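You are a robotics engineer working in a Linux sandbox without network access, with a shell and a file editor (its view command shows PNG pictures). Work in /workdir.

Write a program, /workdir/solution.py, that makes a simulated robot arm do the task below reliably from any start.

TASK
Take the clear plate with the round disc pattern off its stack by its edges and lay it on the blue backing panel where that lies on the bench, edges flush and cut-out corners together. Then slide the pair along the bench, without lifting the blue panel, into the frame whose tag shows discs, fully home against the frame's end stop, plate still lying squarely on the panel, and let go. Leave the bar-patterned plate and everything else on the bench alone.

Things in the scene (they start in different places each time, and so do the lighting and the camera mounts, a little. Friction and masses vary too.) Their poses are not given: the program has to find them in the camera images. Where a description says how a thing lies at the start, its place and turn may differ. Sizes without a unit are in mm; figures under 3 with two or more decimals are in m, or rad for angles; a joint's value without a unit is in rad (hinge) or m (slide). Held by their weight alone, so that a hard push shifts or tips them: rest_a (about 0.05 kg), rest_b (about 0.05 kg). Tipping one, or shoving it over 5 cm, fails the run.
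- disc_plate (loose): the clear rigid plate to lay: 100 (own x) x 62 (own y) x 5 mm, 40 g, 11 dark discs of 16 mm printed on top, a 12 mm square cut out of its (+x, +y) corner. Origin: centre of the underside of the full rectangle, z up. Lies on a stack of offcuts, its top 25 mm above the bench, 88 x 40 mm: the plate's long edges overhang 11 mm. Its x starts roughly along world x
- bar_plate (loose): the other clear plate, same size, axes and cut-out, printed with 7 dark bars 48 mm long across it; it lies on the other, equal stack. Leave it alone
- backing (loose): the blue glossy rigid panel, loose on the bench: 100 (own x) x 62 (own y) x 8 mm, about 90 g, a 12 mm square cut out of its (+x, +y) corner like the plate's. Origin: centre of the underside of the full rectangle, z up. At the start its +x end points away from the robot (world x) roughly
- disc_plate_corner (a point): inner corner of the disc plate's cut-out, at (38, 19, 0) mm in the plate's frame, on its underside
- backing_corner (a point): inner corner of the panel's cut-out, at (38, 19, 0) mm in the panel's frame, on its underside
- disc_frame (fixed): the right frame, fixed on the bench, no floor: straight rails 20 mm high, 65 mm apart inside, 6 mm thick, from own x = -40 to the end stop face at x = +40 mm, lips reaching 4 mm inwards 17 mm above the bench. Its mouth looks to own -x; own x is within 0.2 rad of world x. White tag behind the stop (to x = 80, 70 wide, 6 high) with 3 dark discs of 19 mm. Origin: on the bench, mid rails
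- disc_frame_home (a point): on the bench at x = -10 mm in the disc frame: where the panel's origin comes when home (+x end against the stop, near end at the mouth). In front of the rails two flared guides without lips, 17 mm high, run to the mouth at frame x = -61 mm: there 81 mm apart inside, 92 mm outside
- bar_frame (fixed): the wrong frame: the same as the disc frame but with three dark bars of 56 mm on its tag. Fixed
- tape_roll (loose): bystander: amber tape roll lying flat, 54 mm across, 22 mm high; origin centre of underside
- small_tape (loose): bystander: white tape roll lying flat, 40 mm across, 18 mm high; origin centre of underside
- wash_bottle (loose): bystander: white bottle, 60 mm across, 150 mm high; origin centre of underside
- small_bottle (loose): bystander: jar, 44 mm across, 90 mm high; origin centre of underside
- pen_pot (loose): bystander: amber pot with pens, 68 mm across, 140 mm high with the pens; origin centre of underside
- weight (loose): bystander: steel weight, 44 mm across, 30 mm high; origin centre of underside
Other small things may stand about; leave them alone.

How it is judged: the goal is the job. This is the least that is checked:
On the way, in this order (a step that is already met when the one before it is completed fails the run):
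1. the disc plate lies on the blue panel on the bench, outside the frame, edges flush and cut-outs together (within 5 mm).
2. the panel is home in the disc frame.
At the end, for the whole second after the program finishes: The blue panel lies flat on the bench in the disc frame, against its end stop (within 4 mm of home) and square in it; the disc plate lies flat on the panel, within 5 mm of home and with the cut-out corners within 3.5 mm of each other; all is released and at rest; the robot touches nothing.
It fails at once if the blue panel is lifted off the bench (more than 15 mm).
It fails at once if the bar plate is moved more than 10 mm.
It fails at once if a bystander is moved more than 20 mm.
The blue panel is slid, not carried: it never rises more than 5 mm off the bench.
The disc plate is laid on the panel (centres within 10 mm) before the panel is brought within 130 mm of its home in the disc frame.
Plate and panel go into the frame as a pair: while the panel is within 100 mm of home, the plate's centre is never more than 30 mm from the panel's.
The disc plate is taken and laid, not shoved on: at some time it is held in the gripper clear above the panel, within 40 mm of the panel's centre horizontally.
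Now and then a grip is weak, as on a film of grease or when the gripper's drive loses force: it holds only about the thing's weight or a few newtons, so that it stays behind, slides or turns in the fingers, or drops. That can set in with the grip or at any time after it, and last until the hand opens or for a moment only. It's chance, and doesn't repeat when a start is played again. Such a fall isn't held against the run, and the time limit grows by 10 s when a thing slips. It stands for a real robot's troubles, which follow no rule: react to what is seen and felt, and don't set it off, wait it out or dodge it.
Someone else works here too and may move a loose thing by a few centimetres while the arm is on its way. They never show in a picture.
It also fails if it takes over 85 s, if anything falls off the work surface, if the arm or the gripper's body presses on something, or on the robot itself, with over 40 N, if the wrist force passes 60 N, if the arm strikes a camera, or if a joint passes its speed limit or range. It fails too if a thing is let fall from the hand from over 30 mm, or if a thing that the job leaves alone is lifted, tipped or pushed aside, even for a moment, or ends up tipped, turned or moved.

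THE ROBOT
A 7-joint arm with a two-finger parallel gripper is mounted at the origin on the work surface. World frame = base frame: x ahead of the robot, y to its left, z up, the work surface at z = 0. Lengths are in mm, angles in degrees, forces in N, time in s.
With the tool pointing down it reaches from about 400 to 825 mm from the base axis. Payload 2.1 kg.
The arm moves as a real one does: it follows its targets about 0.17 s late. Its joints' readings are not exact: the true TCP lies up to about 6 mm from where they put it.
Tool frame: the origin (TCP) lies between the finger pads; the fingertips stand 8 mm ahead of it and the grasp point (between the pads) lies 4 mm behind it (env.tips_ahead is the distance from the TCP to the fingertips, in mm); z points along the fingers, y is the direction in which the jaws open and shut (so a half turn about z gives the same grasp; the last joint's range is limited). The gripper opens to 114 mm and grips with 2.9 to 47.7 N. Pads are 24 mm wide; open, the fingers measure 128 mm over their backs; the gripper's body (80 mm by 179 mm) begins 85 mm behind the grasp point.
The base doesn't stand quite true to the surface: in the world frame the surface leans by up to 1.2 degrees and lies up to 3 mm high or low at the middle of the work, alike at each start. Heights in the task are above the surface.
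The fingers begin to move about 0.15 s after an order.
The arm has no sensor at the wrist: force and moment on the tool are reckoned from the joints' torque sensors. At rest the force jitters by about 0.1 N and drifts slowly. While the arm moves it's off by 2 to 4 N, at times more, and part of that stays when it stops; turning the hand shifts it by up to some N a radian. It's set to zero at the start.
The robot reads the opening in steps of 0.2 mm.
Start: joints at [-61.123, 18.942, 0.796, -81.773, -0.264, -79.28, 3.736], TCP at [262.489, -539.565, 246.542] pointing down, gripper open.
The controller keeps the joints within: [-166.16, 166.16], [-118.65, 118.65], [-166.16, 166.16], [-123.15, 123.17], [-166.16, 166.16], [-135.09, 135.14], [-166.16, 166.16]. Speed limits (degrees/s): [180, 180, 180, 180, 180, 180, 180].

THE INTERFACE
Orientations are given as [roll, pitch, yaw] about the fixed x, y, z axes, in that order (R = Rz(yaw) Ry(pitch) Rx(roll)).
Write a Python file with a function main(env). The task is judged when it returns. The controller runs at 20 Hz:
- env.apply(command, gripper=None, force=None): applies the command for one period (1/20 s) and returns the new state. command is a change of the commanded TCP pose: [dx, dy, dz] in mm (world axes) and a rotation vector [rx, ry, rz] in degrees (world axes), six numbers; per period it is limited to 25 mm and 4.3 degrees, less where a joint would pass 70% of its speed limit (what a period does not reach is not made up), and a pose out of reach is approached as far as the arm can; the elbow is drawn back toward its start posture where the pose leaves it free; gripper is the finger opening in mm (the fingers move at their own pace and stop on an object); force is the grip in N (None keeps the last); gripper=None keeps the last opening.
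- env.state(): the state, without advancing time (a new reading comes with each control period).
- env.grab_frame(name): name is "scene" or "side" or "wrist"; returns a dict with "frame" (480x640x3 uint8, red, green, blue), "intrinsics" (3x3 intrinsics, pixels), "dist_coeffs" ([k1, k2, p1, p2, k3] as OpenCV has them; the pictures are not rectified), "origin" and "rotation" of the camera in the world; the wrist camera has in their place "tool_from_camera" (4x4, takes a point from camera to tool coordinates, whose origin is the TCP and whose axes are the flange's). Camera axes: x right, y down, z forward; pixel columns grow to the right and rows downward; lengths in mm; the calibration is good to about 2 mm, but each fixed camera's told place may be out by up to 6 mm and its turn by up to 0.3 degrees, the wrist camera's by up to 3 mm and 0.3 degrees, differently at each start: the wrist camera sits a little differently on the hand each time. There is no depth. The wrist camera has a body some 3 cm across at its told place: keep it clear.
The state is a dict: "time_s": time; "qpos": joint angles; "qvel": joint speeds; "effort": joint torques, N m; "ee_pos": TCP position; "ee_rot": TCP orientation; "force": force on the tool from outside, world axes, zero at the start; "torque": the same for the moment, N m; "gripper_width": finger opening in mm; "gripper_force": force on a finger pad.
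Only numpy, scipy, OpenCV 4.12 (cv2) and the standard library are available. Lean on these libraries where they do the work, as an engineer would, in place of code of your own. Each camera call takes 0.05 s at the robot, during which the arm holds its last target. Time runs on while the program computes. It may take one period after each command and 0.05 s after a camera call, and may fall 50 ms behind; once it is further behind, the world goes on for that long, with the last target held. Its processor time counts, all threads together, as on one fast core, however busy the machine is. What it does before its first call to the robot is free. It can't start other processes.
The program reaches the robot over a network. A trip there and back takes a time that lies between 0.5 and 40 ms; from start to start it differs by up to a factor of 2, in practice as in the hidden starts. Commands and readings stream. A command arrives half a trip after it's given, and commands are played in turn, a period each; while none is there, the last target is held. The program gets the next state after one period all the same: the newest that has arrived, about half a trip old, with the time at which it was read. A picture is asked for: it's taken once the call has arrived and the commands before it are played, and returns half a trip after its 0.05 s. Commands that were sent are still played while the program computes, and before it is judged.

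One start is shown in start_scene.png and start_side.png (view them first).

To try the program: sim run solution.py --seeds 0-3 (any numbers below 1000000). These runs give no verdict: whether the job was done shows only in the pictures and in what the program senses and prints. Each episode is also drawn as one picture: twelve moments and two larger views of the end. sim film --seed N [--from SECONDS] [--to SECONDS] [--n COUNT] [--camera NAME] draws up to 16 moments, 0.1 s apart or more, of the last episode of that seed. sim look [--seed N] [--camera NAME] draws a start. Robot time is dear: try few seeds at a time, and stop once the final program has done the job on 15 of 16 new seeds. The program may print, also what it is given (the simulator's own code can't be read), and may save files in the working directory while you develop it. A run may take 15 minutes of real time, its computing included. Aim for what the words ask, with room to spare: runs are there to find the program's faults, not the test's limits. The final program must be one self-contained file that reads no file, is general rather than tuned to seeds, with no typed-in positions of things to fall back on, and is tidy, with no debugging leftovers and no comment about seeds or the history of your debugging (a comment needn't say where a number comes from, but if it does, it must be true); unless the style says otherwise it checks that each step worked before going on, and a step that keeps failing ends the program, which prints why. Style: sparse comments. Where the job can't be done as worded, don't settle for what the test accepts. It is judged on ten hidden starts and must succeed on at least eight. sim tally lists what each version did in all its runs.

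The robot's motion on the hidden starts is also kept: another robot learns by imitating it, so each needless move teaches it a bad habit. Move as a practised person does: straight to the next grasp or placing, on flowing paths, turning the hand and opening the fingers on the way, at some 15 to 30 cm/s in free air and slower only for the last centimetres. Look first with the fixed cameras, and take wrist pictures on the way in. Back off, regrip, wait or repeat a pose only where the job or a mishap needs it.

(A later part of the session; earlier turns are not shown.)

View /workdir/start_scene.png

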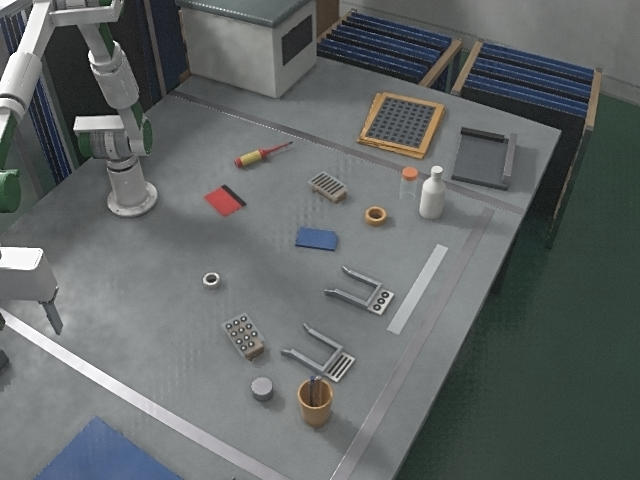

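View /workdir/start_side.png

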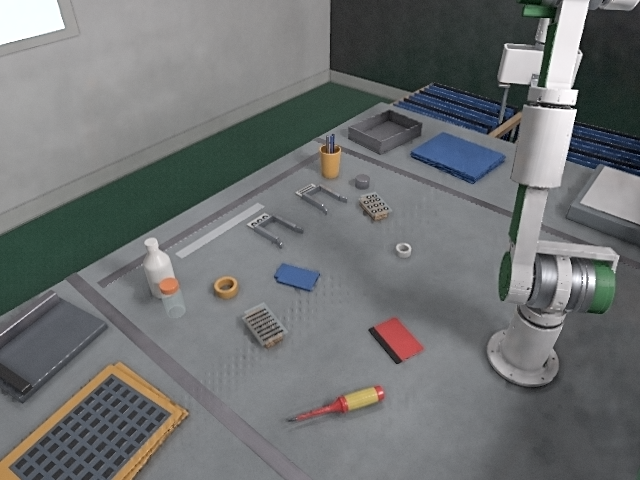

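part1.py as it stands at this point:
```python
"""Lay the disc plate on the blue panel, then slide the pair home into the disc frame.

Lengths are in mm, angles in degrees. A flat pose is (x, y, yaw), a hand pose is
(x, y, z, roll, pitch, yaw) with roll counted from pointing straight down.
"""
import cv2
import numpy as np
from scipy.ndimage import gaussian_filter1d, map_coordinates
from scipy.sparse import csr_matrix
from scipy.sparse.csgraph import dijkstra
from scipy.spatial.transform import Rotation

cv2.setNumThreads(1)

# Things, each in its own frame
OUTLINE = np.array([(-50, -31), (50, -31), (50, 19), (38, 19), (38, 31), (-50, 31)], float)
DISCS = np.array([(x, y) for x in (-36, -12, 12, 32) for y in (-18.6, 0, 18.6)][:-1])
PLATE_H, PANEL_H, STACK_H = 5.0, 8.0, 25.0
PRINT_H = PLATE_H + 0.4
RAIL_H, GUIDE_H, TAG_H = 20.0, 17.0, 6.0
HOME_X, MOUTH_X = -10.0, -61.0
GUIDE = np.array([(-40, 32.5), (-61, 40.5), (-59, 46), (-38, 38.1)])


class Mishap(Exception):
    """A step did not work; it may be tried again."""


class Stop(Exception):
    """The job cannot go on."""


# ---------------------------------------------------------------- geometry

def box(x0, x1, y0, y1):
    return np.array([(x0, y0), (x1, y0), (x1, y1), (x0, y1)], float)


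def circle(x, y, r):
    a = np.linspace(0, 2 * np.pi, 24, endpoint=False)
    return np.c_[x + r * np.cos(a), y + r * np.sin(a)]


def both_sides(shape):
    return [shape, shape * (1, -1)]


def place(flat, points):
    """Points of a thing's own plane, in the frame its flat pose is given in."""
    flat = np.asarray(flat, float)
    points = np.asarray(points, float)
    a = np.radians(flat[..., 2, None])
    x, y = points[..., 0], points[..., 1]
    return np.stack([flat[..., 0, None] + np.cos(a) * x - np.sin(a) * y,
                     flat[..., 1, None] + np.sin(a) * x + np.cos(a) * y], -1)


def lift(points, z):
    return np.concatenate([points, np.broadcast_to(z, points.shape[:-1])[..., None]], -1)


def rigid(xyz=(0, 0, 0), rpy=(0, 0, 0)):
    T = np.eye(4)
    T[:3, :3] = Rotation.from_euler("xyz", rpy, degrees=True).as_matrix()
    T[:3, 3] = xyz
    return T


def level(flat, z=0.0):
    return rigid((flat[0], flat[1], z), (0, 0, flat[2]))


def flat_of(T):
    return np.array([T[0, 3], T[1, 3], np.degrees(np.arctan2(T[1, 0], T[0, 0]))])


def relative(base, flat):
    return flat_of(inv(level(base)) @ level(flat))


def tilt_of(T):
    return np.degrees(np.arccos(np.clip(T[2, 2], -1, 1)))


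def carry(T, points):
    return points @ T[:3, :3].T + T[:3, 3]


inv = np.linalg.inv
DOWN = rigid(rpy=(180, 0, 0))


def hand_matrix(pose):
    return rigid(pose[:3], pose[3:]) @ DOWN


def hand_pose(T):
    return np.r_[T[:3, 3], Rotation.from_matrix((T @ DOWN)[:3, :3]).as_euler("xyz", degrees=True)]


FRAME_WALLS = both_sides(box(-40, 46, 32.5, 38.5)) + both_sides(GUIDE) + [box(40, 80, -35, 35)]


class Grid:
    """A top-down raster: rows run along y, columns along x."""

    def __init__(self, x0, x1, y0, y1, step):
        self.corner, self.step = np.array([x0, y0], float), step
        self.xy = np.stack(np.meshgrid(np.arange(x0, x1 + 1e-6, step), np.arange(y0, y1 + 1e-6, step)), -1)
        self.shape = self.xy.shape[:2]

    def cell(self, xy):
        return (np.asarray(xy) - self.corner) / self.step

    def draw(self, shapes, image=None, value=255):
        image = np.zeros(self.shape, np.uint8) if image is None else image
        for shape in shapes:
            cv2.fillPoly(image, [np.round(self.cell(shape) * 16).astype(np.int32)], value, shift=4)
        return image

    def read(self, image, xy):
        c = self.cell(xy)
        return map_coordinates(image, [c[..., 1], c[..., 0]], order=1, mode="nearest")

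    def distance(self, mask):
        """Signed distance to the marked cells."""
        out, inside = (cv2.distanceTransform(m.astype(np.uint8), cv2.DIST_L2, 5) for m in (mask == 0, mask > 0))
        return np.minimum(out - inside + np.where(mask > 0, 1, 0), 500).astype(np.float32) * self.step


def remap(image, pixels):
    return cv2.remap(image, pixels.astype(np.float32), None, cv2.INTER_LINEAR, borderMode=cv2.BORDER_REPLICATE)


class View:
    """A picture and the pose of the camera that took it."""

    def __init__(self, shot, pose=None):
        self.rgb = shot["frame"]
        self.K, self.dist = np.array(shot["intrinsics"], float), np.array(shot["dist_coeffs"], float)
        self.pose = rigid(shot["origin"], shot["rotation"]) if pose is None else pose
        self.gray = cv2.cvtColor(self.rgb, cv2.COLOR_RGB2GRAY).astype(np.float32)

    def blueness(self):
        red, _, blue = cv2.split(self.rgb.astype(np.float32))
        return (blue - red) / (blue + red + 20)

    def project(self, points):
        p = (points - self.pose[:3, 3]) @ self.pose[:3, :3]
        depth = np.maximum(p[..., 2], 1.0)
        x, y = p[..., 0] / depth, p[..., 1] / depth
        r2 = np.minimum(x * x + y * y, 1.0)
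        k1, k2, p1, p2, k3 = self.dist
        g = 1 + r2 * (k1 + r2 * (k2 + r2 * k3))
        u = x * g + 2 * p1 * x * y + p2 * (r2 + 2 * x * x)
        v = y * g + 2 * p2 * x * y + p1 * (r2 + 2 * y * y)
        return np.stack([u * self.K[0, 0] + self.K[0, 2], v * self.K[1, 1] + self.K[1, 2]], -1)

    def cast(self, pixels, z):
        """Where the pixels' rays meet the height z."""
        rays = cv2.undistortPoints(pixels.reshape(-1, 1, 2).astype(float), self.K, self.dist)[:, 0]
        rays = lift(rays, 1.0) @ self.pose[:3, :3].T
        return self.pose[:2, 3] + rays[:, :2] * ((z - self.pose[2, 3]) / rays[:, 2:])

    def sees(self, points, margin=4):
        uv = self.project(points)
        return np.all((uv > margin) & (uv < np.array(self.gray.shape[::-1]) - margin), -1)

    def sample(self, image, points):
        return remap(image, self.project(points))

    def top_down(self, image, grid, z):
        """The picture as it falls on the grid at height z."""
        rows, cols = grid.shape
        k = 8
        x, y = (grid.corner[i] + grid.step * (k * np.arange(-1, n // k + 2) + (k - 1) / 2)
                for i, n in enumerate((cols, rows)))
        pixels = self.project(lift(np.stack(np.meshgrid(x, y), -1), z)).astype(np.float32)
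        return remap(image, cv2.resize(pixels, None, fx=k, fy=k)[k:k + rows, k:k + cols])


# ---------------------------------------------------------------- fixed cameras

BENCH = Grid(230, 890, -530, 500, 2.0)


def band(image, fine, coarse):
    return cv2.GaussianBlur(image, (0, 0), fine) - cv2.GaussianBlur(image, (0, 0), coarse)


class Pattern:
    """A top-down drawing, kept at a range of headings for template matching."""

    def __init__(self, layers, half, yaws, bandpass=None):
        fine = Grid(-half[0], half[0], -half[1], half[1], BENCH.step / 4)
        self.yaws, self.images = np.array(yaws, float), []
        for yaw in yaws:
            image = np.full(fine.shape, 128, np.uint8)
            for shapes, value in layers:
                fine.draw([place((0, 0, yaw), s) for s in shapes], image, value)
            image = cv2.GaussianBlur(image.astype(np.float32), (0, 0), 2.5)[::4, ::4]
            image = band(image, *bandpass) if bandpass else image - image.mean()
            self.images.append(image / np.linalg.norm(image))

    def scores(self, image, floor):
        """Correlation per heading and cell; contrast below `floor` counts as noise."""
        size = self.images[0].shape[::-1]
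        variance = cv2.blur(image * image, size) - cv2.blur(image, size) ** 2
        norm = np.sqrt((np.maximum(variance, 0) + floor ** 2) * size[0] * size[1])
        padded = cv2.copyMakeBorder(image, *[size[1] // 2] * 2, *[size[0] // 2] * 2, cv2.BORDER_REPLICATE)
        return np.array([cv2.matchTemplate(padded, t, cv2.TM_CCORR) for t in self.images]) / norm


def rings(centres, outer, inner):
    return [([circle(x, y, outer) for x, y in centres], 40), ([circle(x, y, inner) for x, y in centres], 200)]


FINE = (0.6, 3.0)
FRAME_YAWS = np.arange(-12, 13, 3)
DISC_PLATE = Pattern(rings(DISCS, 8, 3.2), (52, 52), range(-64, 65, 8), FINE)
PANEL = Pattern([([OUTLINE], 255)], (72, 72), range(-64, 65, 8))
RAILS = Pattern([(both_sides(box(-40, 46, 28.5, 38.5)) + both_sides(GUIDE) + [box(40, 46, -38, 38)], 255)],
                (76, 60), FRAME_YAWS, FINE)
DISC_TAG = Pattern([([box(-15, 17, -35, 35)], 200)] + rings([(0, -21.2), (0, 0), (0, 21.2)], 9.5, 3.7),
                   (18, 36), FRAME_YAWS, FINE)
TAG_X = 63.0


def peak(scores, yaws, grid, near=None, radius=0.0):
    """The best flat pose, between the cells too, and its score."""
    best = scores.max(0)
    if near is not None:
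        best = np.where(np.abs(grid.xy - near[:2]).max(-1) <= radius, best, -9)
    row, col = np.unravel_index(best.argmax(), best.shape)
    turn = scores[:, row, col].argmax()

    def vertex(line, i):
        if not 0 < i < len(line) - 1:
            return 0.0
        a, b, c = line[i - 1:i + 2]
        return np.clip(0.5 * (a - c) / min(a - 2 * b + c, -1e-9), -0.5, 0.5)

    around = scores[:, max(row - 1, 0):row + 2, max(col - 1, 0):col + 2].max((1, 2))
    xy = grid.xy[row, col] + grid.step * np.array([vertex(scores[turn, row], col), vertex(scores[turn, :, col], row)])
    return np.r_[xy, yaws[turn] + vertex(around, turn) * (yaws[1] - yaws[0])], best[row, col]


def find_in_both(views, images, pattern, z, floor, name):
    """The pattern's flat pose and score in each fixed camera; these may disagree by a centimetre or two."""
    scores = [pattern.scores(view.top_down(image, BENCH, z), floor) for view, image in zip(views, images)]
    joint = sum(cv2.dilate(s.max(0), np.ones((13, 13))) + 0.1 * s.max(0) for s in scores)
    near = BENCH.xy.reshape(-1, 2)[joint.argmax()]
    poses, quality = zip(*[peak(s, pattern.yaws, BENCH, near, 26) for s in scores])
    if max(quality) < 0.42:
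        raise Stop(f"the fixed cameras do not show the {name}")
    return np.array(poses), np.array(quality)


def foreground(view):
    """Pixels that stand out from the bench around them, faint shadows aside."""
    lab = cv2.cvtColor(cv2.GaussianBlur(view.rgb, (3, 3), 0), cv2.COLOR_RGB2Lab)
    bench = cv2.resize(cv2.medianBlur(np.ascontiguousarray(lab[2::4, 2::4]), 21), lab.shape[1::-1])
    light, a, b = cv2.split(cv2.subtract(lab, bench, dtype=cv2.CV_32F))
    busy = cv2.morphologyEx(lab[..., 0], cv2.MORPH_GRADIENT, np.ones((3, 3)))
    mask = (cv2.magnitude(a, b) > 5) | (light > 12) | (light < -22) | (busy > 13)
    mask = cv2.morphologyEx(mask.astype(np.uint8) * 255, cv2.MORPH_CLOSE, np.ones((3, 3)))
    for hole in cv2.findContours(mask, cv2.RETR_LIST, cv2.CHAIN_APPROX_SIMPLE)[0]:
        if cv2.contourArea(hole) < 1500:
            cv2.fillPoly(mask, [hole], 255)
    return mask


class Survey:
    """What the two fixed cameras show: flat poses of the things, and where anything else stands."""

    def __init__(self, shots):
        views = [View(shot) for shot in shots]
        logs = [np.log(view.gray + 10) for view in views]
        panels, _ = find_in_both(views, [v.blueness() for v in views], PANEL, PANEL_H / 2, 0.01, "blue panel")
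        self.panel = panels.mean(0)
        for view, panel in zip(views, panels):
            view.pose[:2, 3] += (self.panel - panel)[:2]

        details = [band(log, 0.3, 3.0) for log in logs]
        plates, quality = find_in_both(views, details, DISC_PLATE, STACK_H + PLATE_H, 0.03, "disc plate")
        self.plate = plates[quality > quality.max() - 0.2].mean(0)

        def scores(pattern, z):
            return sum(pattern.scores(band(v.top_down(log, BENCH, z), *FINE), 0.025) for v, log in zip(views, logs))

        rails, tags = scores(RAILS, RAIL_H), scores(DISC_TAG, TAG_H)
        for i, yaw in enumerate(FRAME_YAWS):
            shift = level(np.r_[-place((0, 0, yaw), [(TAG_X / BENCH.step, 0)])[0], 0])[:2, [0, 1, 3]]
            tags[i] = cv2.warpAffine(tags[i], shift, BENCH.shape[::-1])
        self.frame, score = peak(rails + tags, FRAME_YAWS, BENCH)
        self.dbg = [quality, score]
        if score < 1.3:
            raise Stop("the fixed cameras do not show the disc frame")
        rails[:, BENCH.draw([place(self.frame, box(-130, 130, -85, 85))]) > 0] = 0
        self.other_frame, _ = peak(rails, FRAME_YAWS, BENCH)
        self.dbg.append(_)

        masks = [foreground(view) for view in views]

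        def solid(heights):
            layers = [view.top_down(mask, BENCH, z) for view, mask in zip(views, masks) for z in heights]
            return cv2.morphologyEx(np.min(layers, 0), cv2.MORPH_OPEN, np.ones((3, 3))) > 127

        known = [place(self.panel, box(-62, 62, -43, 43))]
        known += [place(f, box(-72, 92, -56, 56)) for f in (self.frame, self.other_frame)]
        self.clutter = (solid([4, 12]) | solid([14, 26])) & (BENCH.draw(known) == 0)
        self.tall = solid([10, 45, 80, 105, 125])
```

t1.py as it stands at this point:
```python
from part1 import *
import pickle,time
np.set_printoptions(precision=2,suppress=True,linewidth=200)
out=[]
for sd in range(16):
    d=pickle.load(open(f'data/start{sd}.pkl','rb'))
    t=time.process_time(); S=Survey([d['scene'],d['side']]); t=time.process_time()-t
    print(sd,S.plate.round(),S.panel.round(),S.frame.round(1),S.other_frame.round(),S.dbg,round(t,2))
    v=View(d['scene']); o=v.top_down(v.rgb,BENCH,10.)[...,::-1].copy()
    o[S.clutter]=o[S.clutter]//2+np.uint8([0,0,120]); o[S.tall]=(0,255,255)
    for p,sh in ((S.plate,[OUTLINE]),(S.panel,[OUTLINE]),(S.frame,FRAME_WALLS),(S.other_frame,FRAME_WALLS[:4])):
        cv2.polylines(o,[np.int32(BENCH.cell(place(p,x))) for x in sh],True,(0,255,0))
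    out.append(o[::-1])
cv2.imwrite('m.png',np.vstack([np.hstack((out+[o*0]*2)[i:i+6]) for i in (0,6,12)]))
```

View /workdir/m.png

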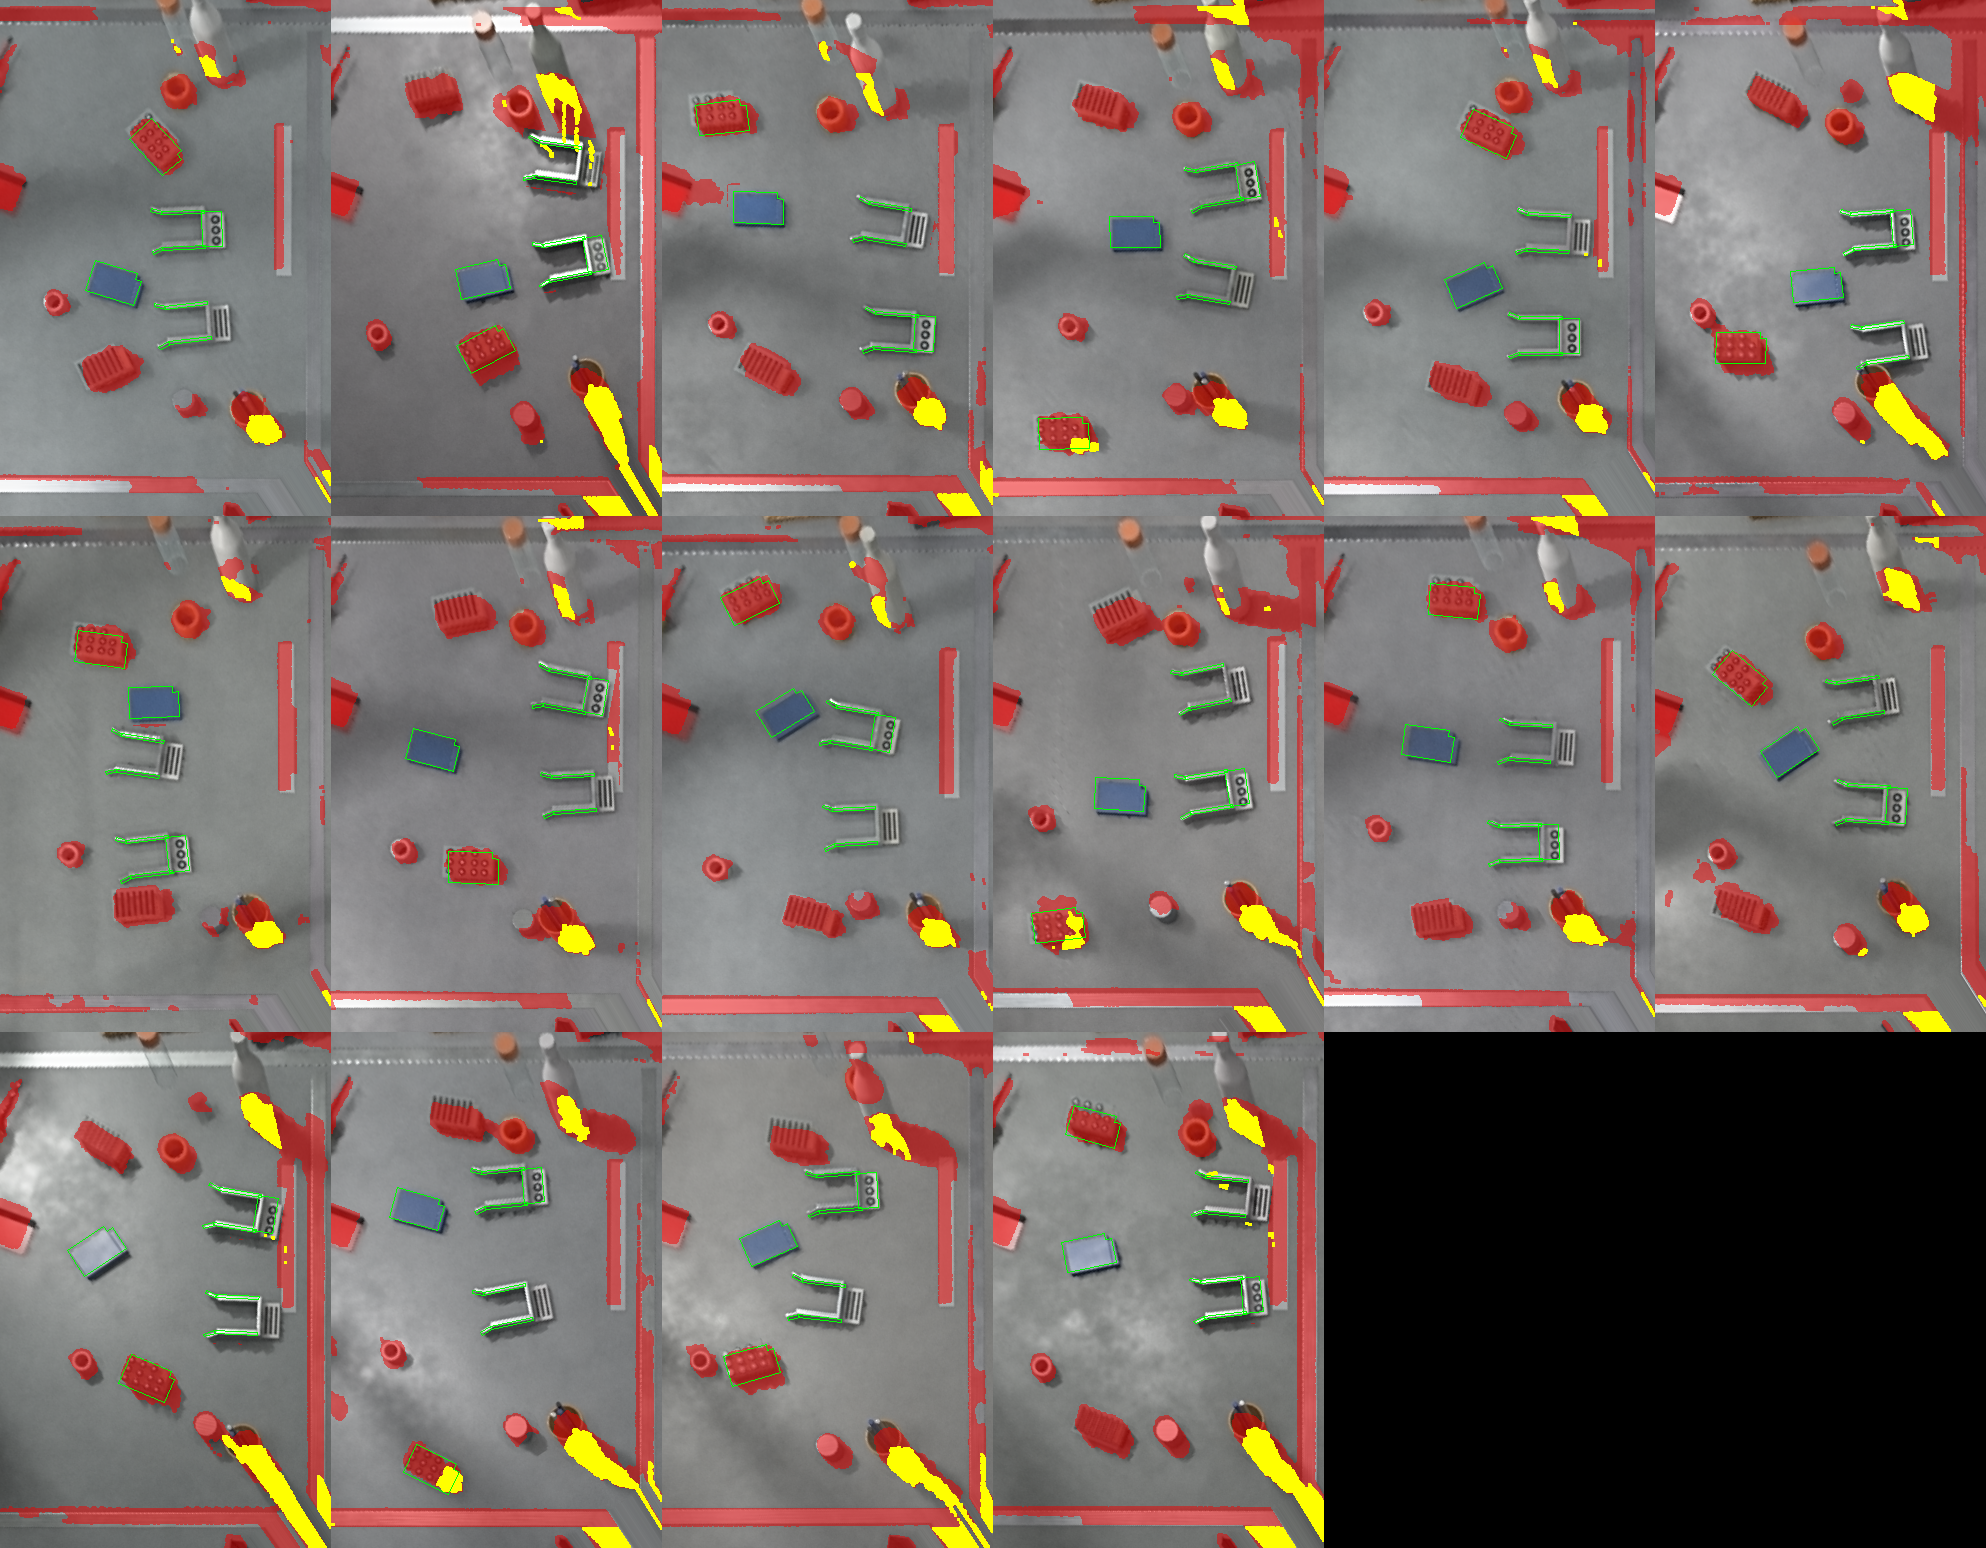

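```bash
cd /workdir; python3 - <<'E'
s=open('part1.py').read()
a=s.index('def foreground'); b=s.index('class Survey')
s=s[:a]+'''def foreground(view):
    """How far each pixel stands out from the bench around it: 0 not, 100 faintly, 200 plainly."""
    lab = cv2.cvtColor(cv2.GaussianBlur(view.rgb, (3, 3), 0), cv2.COLOR_RGB2Lab)
    bench = cv2.resize(cv2.medianBlur(np.ascontiguousarray(lab[2::4, 2::4]), 21), lab.shape[1::-1])
    light, a, b = cv2.split(cv2.subtract(lab, bench, dtype=cv2.CV_32F))
    busy = cv2.morphologyEx(lab[..., 0], cv2.MORPH_GRADIENT, np.ones((3, 3)))
    contrast = np.max([cv2.magnitude(a, b) / 8, light / 20, light / -45, busy / np.float32(22)], 0)
    grades = np.zeros(contrast.shape, np.uint8)
    for limit, grade in ((0.6, 100), (1.0, 200)):
        mask = cv2.morphologyEx((contrast > limit).astype(np.uint8), cv2.MORPH_CLOSE, np.ones((3, 3)))
        grades[mask > 0] = grade
        for outline in cv2.findContours(mask, cv2.RETR_LIST, cv2.CHAIN_APPROX_SIMPLE)[0]:
            if cv2.contourArea(outline) < 700:
                cv2.fillPoly(grades, [outline], grade)
    return grades


'''+s[b:]
a=s.index('        masks = [foreground')
s=s[:a]+'''        grades = [foreground(view) for view in views]

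        def solid(heights, known):
            seen = [np.min([view.top_down(g, BENCH, z) for z in heights], 0) for view, g in zip(views, grades)]
            mask = (np.min(seen, 0) > 50) & (np.max(seen, 0) > 150) & (BENCH.draw(known) == 0)
            return cv2.morphologyEx(mask.astype(np.uint8), cv2.MORPH_OPEN, np.ones((5, 5)))

        known = [place(self.panel, box(-64, 64, -45, 45))]
        known += [place(f, box(-76, 92, -58, 58)) for f in (self.frame, self.other_frame)]
        self.clutter = solid([4, 12], known) | solid([14, 26], known)
        self.tall = solid([10, 45, 80, 105, 125], known + [place(self.plate, box(-75, 75, -56, 56))])
'''
open('part1.py','w').write(s)
E
sed -i 's/o\[S.clutter\]/o[S.clutter>0]/g; s/o\[S.tall\]/o[S.tall>0]/' t1.py; python3 t1.py | tail -3
```

View /workdir/m.png

```text
13 [ 433. -373.  -26.] [403. 148. -15.] [574.3 188.8   5.8] [581. -48.  12.] [array([0.59, 0.41], dtype=float32), np.float32(2.114914), np.float32(1.0165201)] 0.76
14 [ 410. -164.   16.] [443.  81.  23.] [581.6 180.5   4.1] [547. -36.  -7.] [array([0.22, 0.69], dtype=float32), np.float32(1.827716), np.float32(0.93016475)] 0.68
15 [432. 313. -15.] [421.  61.  11.] [687.9 -29.7   6. ] [692. 173.  -5.] [array([0.38, 0.72], dtype=float32), np.float32(1.7985855), np.float32(0.88951856)] 0.72
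```

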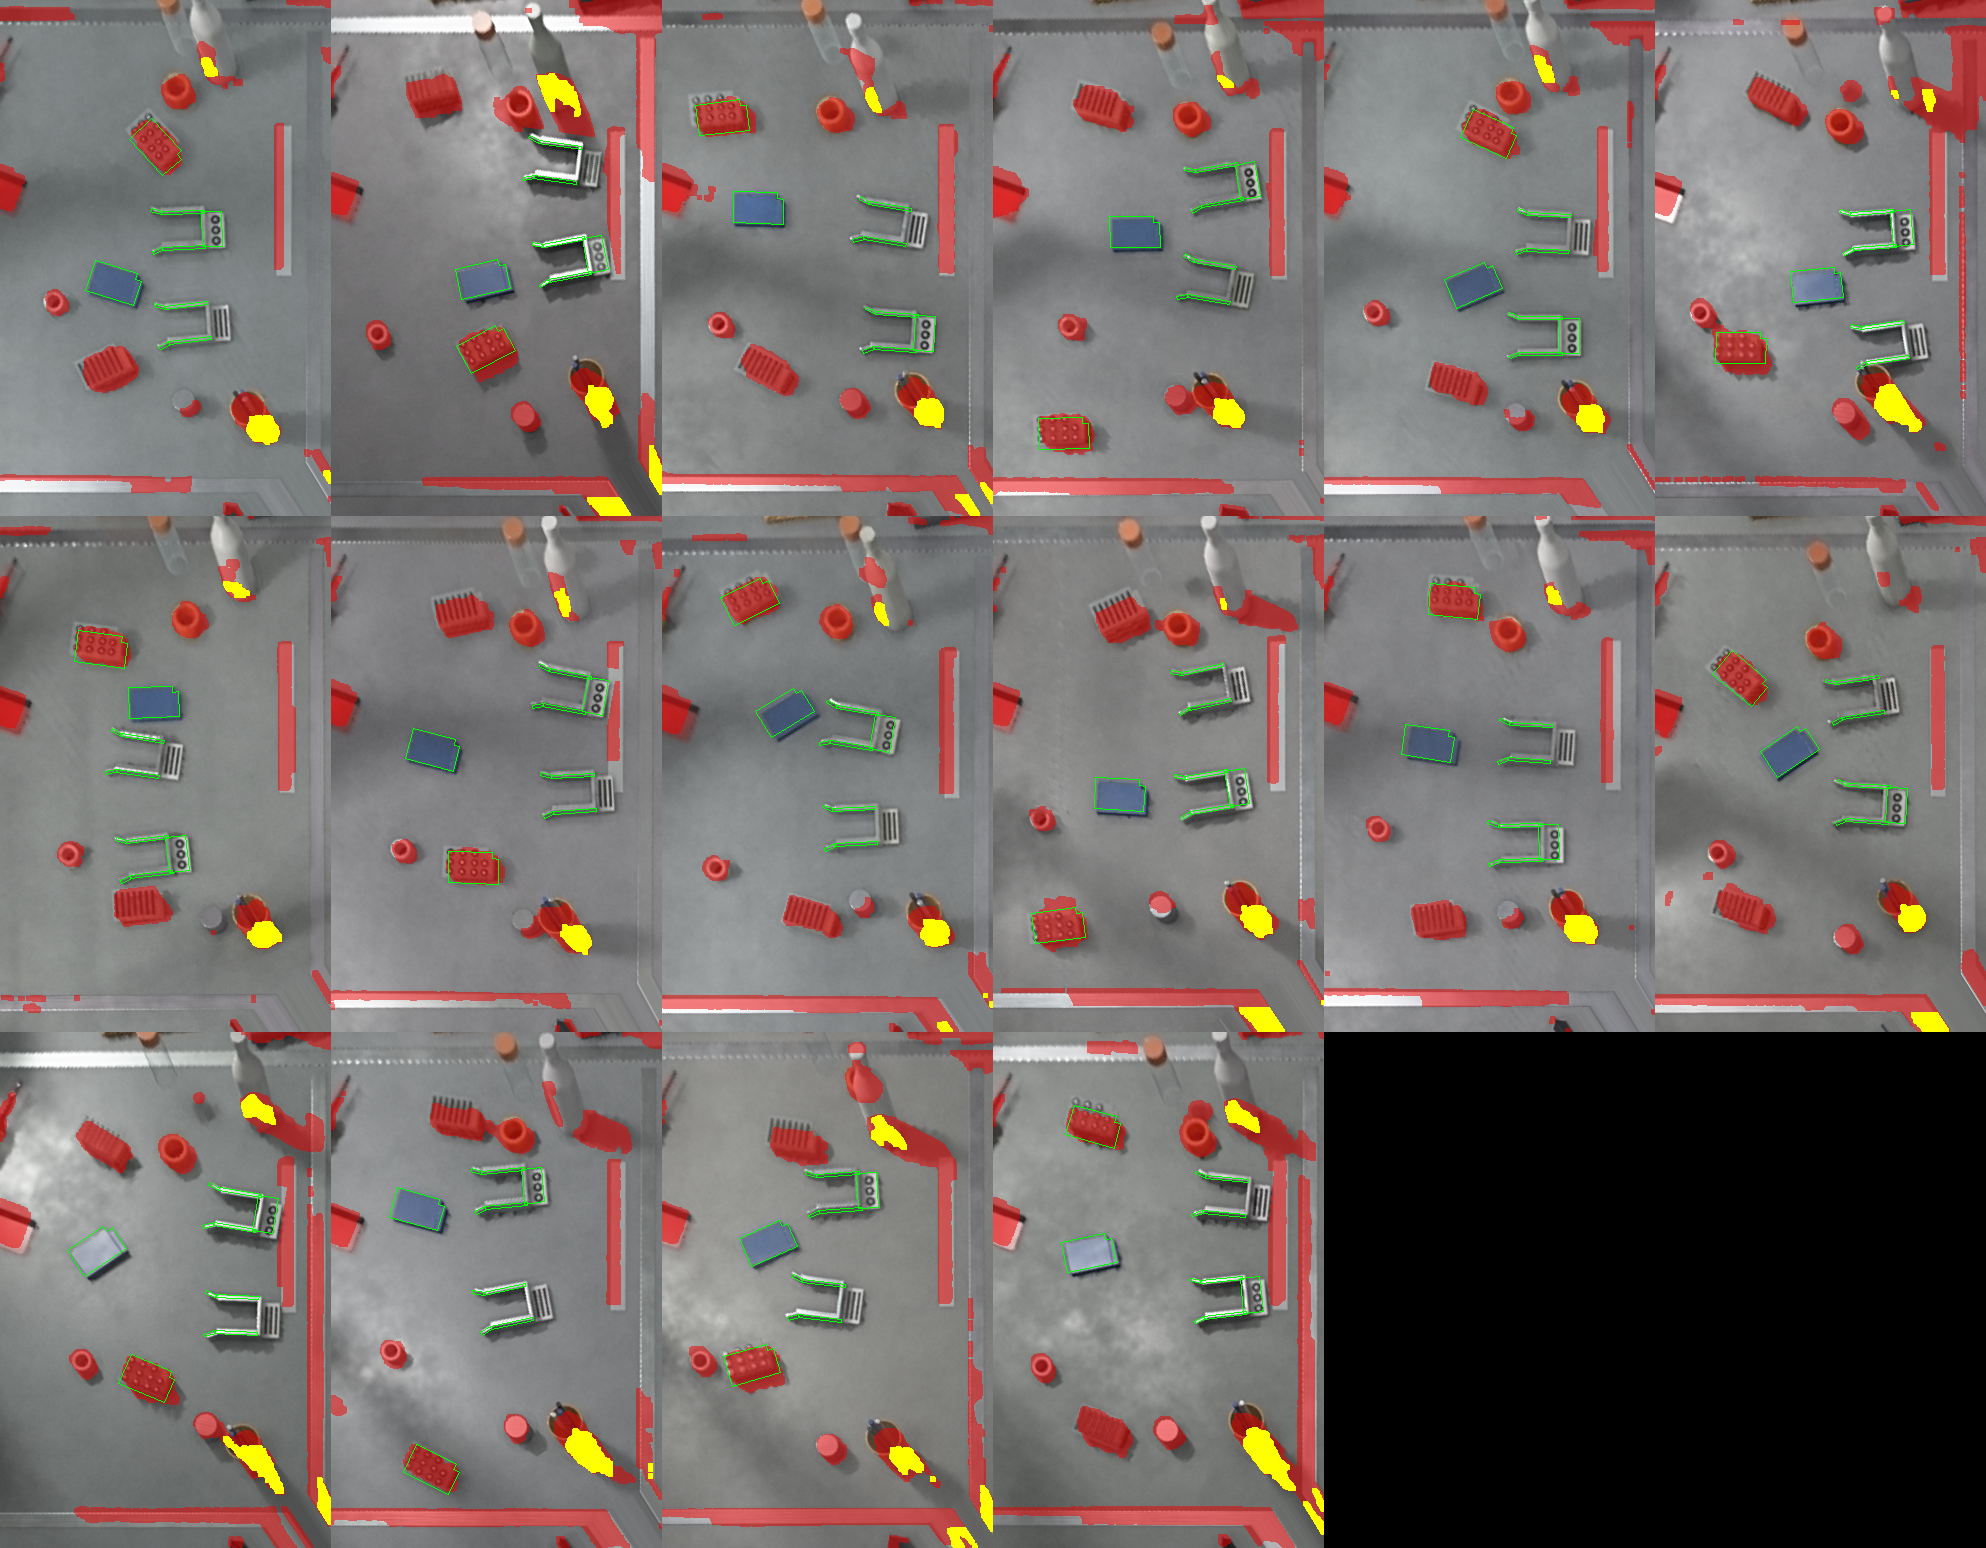

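```bash
cd /workdir; cat > part2.py <<'E'


# ---------------------------------------------------------------- wrist camera

def steepest(profiles, offsets):
    """Place and size of the largest rise in each profile."""
    rise = np.gradient(gaussian_filter1d(profiles, 1.5, axis=-1, mode="nearest"), offsets, axis=-1)
    i = np.clip(rise.argmax(-1), 1, len(offsets) - 2)[..., None]
    a, b, c = (np.take_along_axis(rise, i + k, -1)[..., 0] for k in (-1, 0, 1))
    between = np.clip(0.5 * (a - c) / np.minimum(a - 2 * b + c, -1e-9), -0.5, 0.5)
    return offsets[i[..., 0]] + between * (offsets[1] - offsets[0]), b


PAD_CORNER_X, PAD_INSET = 10.5, (0.0, 0.0)


def mount_error(shot, opening, tips):
    """How far the wrist camera sits from its told place, judged by the tips of the open pads, or None."""
    view = View(shot, np.array(shot["tool_from_camera"], float))
    green = view.rgb[..., 1].astype(np.float32)
    darkness = -np.log(view.gray + 10) + 3 * (green - view.rgb[..., 2]) / (green + 20)
    offsets = np.arange(-6, 6.01, 0.2)
    shift = np.zeros(3)
    for reach in (6.0, 2.0):
        span = offsets[np.abs(offsets) <= reach]
        rows, found = [], []
        for side, inset in zip((-1, 1), PAD_INSET):
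            def edge(line, normal):
                profile = view.sample(darkness, line[:, None] + span[:, None] * normal).mean(0)
                return steepest(profile, span)

            y = side * (opening / 2 + inset)
            tip = lift(np.c_[np.linspace(-6, 6, 25), np.full(25, y)], tips) + shift
            across, strength = edge(tip, np.array([0, side, 0]))
            top = lift(np.c_[np.full(6, PAD_CORNER_X), y + side * (across + np.linspace(0.7, 2.2, 6))], tips) + shift
            along, strength2 = edge(top, np.array([-1, 0, 0]))
            if min(strength, strength2) < 0.12:
                return None
            ray = (top[0] - view.pose[:3, 3]) / (tips - view.pose[2, 3])
            rows += [(0, 1, -ray[1]), (1, 0, -ray[0])]
            found += [side * across, -along]
        step = np.linalg.lstsq(np.array(rows), np.array(found), rcond=None)[0]
        misfit = np.abs(np.array(rows) @ step - found).max()
        shift += step
    return -shift if misfit < 0.7 and np.abs(shift).max() < 5.5 else None


def disc_centres(view):
    """Pixels of the light dots that sit in dark rings."""
    gray = cv2.GaussianBlur(view.gray, (0, 0), 0.8)
    small = gray.astype(np.uint8)
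    kernel = np.ones((19, 19), np.uint8)
    low, high = cv2.erode(small, kernel), cv2.dilate(small, kernel)
    light = (small > cv2.addWeighted(low, 0.5, high, 0.5, 0)) & (high - low > 22)
    _, _, stats, centres = cv2.connectedComponentsWithStats(light.astype(np.uint8), connectivity=4)
    w, h, area = stats[:, 2:].T
    keep = (area > 25) & (area < 450) & (area > 0.62 * w * h) & (w < 1.6 * h) & (h < 1.6 * w)
    centres, radius = centres[keep], np.sqrt(area[keep] / np.pi)
    if not len(centres):
        return centres
    ring = remap(gray, centres[:, None] + 1.7 * radius[:, None, None] * circle(0, 0, 1))
    return centres[ring.max(1) < 0.87 * remap(gray, centres[:, None])[:, 0]]


def find_plate(view, z):
    """The disc plate's full pose from its print, which is expected near height z, or None."""
    pixels = disc_centres(view)
    if not 9 <= len(pixels) <= 40:
        return None
    seen = view.cast(pixels, z) @ (1, 1j)
    model = DISCS @ (1, 1j)
    i, j = np.nonzero(np.abs(np.abs(seen[:, None] - seen) - 19) < 5)
    m, n = np.nonzero(np.abs(model[:, None] - model + 18.6j) < 0.1)
    if not len(i):
        return None
    turn = ((seen[j] - seen[i])[:, None] / (model[n] - model[m]))[..., None]
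    guesses = (seen[i, None, None] + turn * (model - model[m, None])).reshape(-1, len(model))
    gaps = np.abs(guesses[..., None] - seen)
    points = lift(DISCS, PRINT_H)
    for best in np.argsort(np.minimum(gaps.min(-1), 9).sum(-1))[:3]:
        match, good = gaps[best].argmin(-1), gaps[best].min(-1) < 8
        if len(set(match[good])) < max(9, good.sum()):
            continue
        obj, img = points[good], pixels[match[good]]
        _, rvec, tvec = cv2.solvePnP(obj, img, view.K, view.dist, flags=cv2.SOLVEPNP_SQPNP)
        rvec, tvec = cv2.solvePnPRefineLM(obj, img, view.K, view.dist, rvec, tvec)
        T = rigid(tvec[:, 0])
        T[:3, :3] = cv2.Rodrigues(rvec)[0]
        T = view.pose @ T
        if np.abs(view.project(carry(T, obj)) - img).max() < 1.2:
            return T
    return None


def edge_samples(segments, spacing):
    """Points along the segments, and the normals to their right."""
    points, normals = [], []
    for a, b in segments:
        length = np.linalg.norm(b - a)
        t = np.linspace(1.5, length - 1.5, max(2, int(length / spacing))) / length
        points.append(a + t[:, None] * (b - a))
        normals.append(np.tile((b - a)[::-1] * (1, -1) / length, (len(t), 1)))
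    return np.concatenate(points), np.concatenate(normals)


def sides(shape):
    return list(zip(shape, np.roll(shape, -1, 0)))


PANEL_EDGE = edge_samples(sides(OUTLINE), 2.0)


def behind_discs(view, points, plate):
    camera = carry(inv(plate), view.pose[:3, 3])
    rays = carry(inv(plate), points) - camera
    hits = camera[:2] + rays[:, :2] * ((PRINT_H - camera[2]) / rays[:, 2:])
    return np.linalg.norm(hits[:, None] - DISCS, axis=-1).min(1) < 10


def fit_panel(view, blue, flat, z, plate):
    flat = np.array(flat, float)
    for reach in (6.0, 3.0, 1.6, 1.6):
        xy, normal = place(flat, PANEL_EDGE[0]), place((0, 0, flat[2]), PANEL_EDGE[1])
        facing = np.sum((view.pose[:2, 3] - xy) * normal, 1)
        points = lift(xy, np.where(facing > 0, z, z + PANEL_H))
        offsets = np.linspace(-reach, reach, 25)
        inward, strength = steepest(view.sample(blue, points[:, None] - offsets[:, None] * lift(normal, 0.0)[:, None]),
                                    offsets)
        usable = view.sees(points, 8)
        if plate is not None:
            usable &= ~behind_discs(view, points, plate)
        usable &= strength > 0.012
        if usable.sum() < 35:
            return None
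        arm = xy - flat[:2]
        J = np.c_[normal, np.radians(arm[:, 0] * normal[:, 1] - arm[:, 1] * normal[:, 0]),
                  facing / (view.pose[2, 3] - points[:, 2]) * -1]
        step = np.zeros(4)
        for scale in (reach, reach / 2, reach / 4):
            weight = usable / (1 + ((J @ step + inward) / scale) ** 2) ** 2
            step = np.linalg.solve((J.T * weight) @ J + 0.05 * np.eye(4), -(J.T * weight) @ inward)
        flat += step[:3]
        z += step[3]
    fits = usable & (np.abs(J @ step + inward) < 0.6)
    support = [np.sum(fits & (PANEL_EDGE[1] @ n > 0.9)) for n in ((1, 0), (-1, 0), (0, 1), (0, -1))]
    return (flat, z) if fits.sum() > 0.6 * usable.sum() and min(support) >= 5 else None


def find_panel(view, flat, z, plate=None):
    """The panel's flat pose and the bench height under it, searched around a guess, or None."""
    blue = view.blueness()
    found = fit_panel(view, blue, flat, z, plate)
    if found is None:
        around = Grid(flat[0] - 130, flat[0] + 130, flat[1] - 130, flat[1] + 130, BENCH.step)
        scores = PANEL.scores(view.top_down(blue, around, z + PANEL_H), 0.01)
        guess, score = peak(scores, PANEL.yaws, around)
        found = fit_panel(view, blue, guess, z, plate) if score > 0.35 else None
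    return found


def frame_edges():
    rail = [((-40, 28.5), (40, 28.5)), ((-40, 38.5), (46, 38.5)), ((-40, 28.5), (-40, 38.5)),
            ((40, 0), (40, 28)), ((46, 0), (46, 38))]
    guide = [(GUIDE[0] + (-1, 0.4), GUIDE[1]), (GUIDE[1], GUIDE[2]), (GUIDE[2], GUIDE[3] + (-3, 1.1))]
    points, normals = [], []
    for segments, z in ((rail, RAIL_H), (guide, GUIDE_H)):
        p, n = edge_samples([np.array(s, float) * (1, side) for s in segments for side in (1, -1)], 2.0)
        points.append(lift(p, z))
        normals.append(n)
    return np.concatenate(points), np.concatenate(normals)


FRAME_EDGE = frame_edges()


def find_frame(view, flat, z, doubt):
    """The frame's flat pose from the top edges of its rails and guides, searched `doubt` around a guess, or None."""
    points, normals = FRAME_EDGE
    shown = view.sees(lift(place(flat, points), z + points[:, 2]), 10)
    if min(np.sum(shown & (side * points[:, 1] > 0) & (points[:, 0] > -39)) for side in (1, -1)) < 6:
        return None
    points, normals = points[shown], normals[shown]
    pivot = np.r_[points[:, 0].mean(), 0]
    image = cv2.GaussianBlur(np.log(view.gray + 10), (0, 0), 0.7)
    span = np.arange(-doubt - 6, doubt + 6, 0.2)
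    lines = place(flat, points[:, None, :2] + span[:, None] * normals[:, None])
    edges = np.tanh(np.abs(np.gradient(view.sample(image, lift(lines, z + points[:, 2:])), 0.2, axis=1)) / 0.25)
    arm = points[:, :2] - pivot
    J = np.c_[normals, np.radians(arm[:, 0] * normals[:, 1] - arm[:, 1] * normals[:, 0])]
    best = np.zeros(3)
    for reach, step in ((doubt, 1.0), (1.0, 0.25)):
        moves, turns = np.arange(-reach, reach + 0.01, step), np.arange(-3, 3.01) * step * 0.8
        trials = best + np.stack(np.meshgrid(moves, moves, turns), -1).reshape(-1, 3)
        index = np.clip(((trials @ J.T - span[0]) / 0.2 + 0.5).astype(int), 0, len(span) - 1)
        score = gaussian_filter1d(edges, 2.5 * step, axis=1)[np.arange(len(points)), index].mean(1)
        best = trials[score.argmax()]
    find_frame.dbg = score.max(), edges.mean(), len(points)
    if score.max() < edges.mean() + 0.2:
        return None
    return flat_of(level(flat) @ level(np.r_[pivot + best[:2], best[2]]) @ level(np.r_[-pivot, 0]))
E
cat part1.py part2.py > vis.py; cat > t3.py <<'E'
from vis import *
import pickle,time
np.set_printoptions(precision=2,suppress=True,linewidth=200)
E=[]
for sd in range(16):
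    d=pickle.load(open(f'data/start{sd}.pkl','rb')); t=time.process_time(); e=mount_error(d['wrist'],d['state']['gripper_width'],8.); print(sd,e,round(time.process_time()-t,3))
    if e is not None:E.append(e)
print(np.mean(E,0),np.std(E,0))
for sd in (0,12):
    d=pickle.load(open(f'data/start{sd}.pkl','rb')); S=Survey([d['scene'],d['side']]); e0=mount_error(d['wrist'],d['state']['gripper_width'],8.); print(S.plate,S.panel,S.frame)
    log,pics=pickle.load(open(f'data/p1_{sd}.pkl','rb'))
    for tag,f,a,b,n in pics:
        v=View(f,rigid(b['ee_pos'],b['ee_rot'])@rigid(e0)@f['tool_from_camera'])
        t=time.process_time(); T=find_plate(v,30); t1=time.process_time(); P=find_panel(v,S.panel,0); t2=time.process_time(); F=find_frame(v,S.frame,-2,9); t3=time.process_time()
        print(tag,mount_error(f,b['gripper_width'],8.),None if T is None else hand_pose(T@DOWN),P,F,getattr(find_frame,'dbg',0) if tag[0]=='f' else '',np.array([t1-t,t2-t1,t3-t2])*1e3,(a['ee_pos']-b['ee_pos'])[2].round(1))
E
python3 t3.py
```

```text
0 [ 0.54 -0.47  3.15] 0.013
1 [-0.24  2.25  3.63] 0.009
2 [ 0.73 -0.51  2.73] 0.01
3 [-1.44  0.2   4.06] 0.009
4 [-1.93  0.22  0.71] 0.01
5 [-3.18 -0.54  1.27] 0.014
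6 [-1.  -0.6  5. ] 0.011
7 [-1.17  1.05  3.69] 0.008
8 [-0.78  0.99  3.76] 0.009
9 [-1.45 -1.13  3.78] 0.01
10 [0.47 2.38 1.14] 0.009
11 [ 1.09 -0.94  1.91] 0.009
12 [-2.05  0.65  4.52] 0.012
13 [-1.27 -1.46  4.05] 0.008
14 [ 0.01 -0.41  3.07] 0.008
15 [-1.31  3.06  4.41] 0.009
[-0.81  0.3   3.18] [1.13 1.3  1.25]
[544.79 207.93 -47.45] [458.77 -63.79 -17.06] [593.83  41.71   2.25]
plate170 [ 0.44 -0.48  3.54] [551.99 197.34  19.15   0.6    0.93 -47.2 ] None None  [13.34 20.75  0.39] 0.0
mov [ 0.4  -0.52  3.63] [552.61 197.49  16.2    1.09   1.17 -47.3 ] None None  [ 9.9  21.1   0.37] 3.1
mov [ 0.44 -0.53  3.6 ] [551.26 197.17  10.37   0.33   1.16 -47.15] None None  [10.82 21.29  0.32] 11.3
mov [ 0.46 -0.5   3.51] [552.07 197.17  13.46   0.55   0.6  -47.25] None None  [ 8.15 15.33  0.34] 8.2
plate100 [ 0.51 -0.52  3.44] [551.97 196.49  19.35   0.53   0.53 -47.26] None None  [ 7.24 16.5   0.28] 0.4
plate55 [ 0.58 -0.57  3.76] [552.06 196.92  19.61   0.29   0.44 -47.19] None None  [ 6.78 14.75  0.34] 0.2
panel110 [ 0.39 -0.56  3.62] None (array([463.65, -74.66, -17.51]), np.float64(-4.647175550240717)) None  [ 3.51 20.17 16.65] 0.1
mov [ 0.37 -0.57  3.63] None (array([464.25, -74.7 , -17.56]), np.float64(-6.95706494824648)) None  [11.81 72.78 33.61] 2.5
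mov [ 0.45 -0.58  3.52] None (array([464.08, -74.81, -17.54]), np.float64(-10.181129259386964)) None  [11.49 72.55  0.16] 7.0
mov [ 0.47 -0.59  3.48] None (array([463.88, -75.06, -17.56]), np.float64(-9.564525103245913)) None  [ 12.35 108.21   0.44] 5.9
panel60 [ 0.41 -0.58  3.58] None (array([463.71, -74.88, -17.57]), np.float64(-5.106478012867251)) None  [13.5  37.24  0.43] 0.1
panel30 [ 0.4  -0.62  3.6 ] None (array([463.64, -74.96, -17.51]), np.float64(-5.432638028468356)) None  [ 6.28 36.29  0.45] 0.1
touch None None (array([463.58, -75.18, -17.63]), np.float64(-5.52414729543252)) None  [ 6.9  39.26  0.4 ] 0.0
fr120 [ 0.52 -0.62  3.54] None None None (np.float32(0.36650577), np.float32(0.18113783), 122) [ 6.41 47.3  26.82] 0.0
fr70 [ 0.48 -0.66  3.54] None None [599.15  40.13   1.85] (np.float32(0.47221085), np.float32(0.18428773), 244) [ 22.27 132.93  99.11] 0.0
fr20 None None None [599.65  40.2    1.85] (np.float32(0.48968828), np.float32(0.18499608), 284) [ 30.51 130.42 127.23] -0.0
[ 526.12 -191.47  -23.13] [423.49  66.85  33.68] [701.64 145.99  -8.89]
plate170 [-2.23  0.56  4.83] [ 517.53 -193.16   19.18    0.43    0.82  -22.92] None None  [ 7.15 20.3   0.21] -0.0
mov [-2.21  0.55  4.79] [ 519.35 -193.82   16.01    0.44    0.67  -22.95] None None  [ 6.88 22.01  0.26] 3.6
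mov [-2.17  0.57  4.7 ] [ 517.6  -192.98   10.53    0.52    0.88  -22.99] None None  [ 6.99 16.75  0.29] 10.0
mov [-2.2   0.56  4.73] [ 517.17 -193.25   13.13    0.16    0.78  -22.93] None None  [ 6.73 17.59  0.19] 7.3
plate100 [-2.2   0.56  4.71] [ 517.43 -193.36   19.21    0.27    0.74  -22.95] None None  [ 6.86 15.77  0.21] 0.3
plate55 [-2.21  0.56  4.73] [ 517.78 -193.61   19.7     0.23    0.44  -22.96] None None  [ 7.85 17.49  0.21] 0.2
panel110 [-2.16  0.58  4.68] None (array([413.59,  67.06,  33.69]), np.float64(-7.3144934497281415)) None  [3.82 8.88 0.16] 0.3
mov [-2.18  0.57  4.71] None (array([415.36,  67.69,  33.75]), np.float64(-9.377831677489494)) None  [3.84 9.8  0.22] 2.5
mov [-2.14  0.58  4.72] None (array([413.4 ,  67.08,  33.7 ]), np.float64(-14.513094619490445)) None  [ 3.58 15.85  0.5 ] 8.4
mov [-2.17  0.57  4.69] None (array([414.17,  66.96,  33.67]), np.float64(-11.3107868304684)) None  [ 6.71 13.99  0.3 ] 5.0
panel60 [-2.2   0.58  4.71] None (array([413.78,  67.17,  33.74]), np.float64(-7.308027652329888)) None  [ 6.95 13.93  0.45] 0.2
panel30 [-1.6   0.56  4.69] None (array([414.  ,  67.1 ,  33.71]), np.float64(-7.169489068221475)) None  [ 6.84 13.39  0.46] 0.1
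touch None None (array([414.22,  67.19,  33.61]), np.float64(-6.929033233498796)) None  [ 6.41 15.65  0.29] 0.0
fr120 [-2.23  0.54  4.81] None None [698.56 139.34 -10.89] (np.float32(0.73236275), np.float32(0.20062904), 138) [ 3.69 18.59 23.67] 0.2
fr70 [-2.22  0.54  4.89] None None [701.43 139.78 -11.29] (np.float32(0.76594007), np.float32(0.20040275), 284) [12.33 48.27 72.8 ] 0.1
fr20 None None None [702.   140.19 -11.09] (np.float32(0.7874171), np.float32(0.20377053), 284) [19.36 90.6  79.24] 0.1
```

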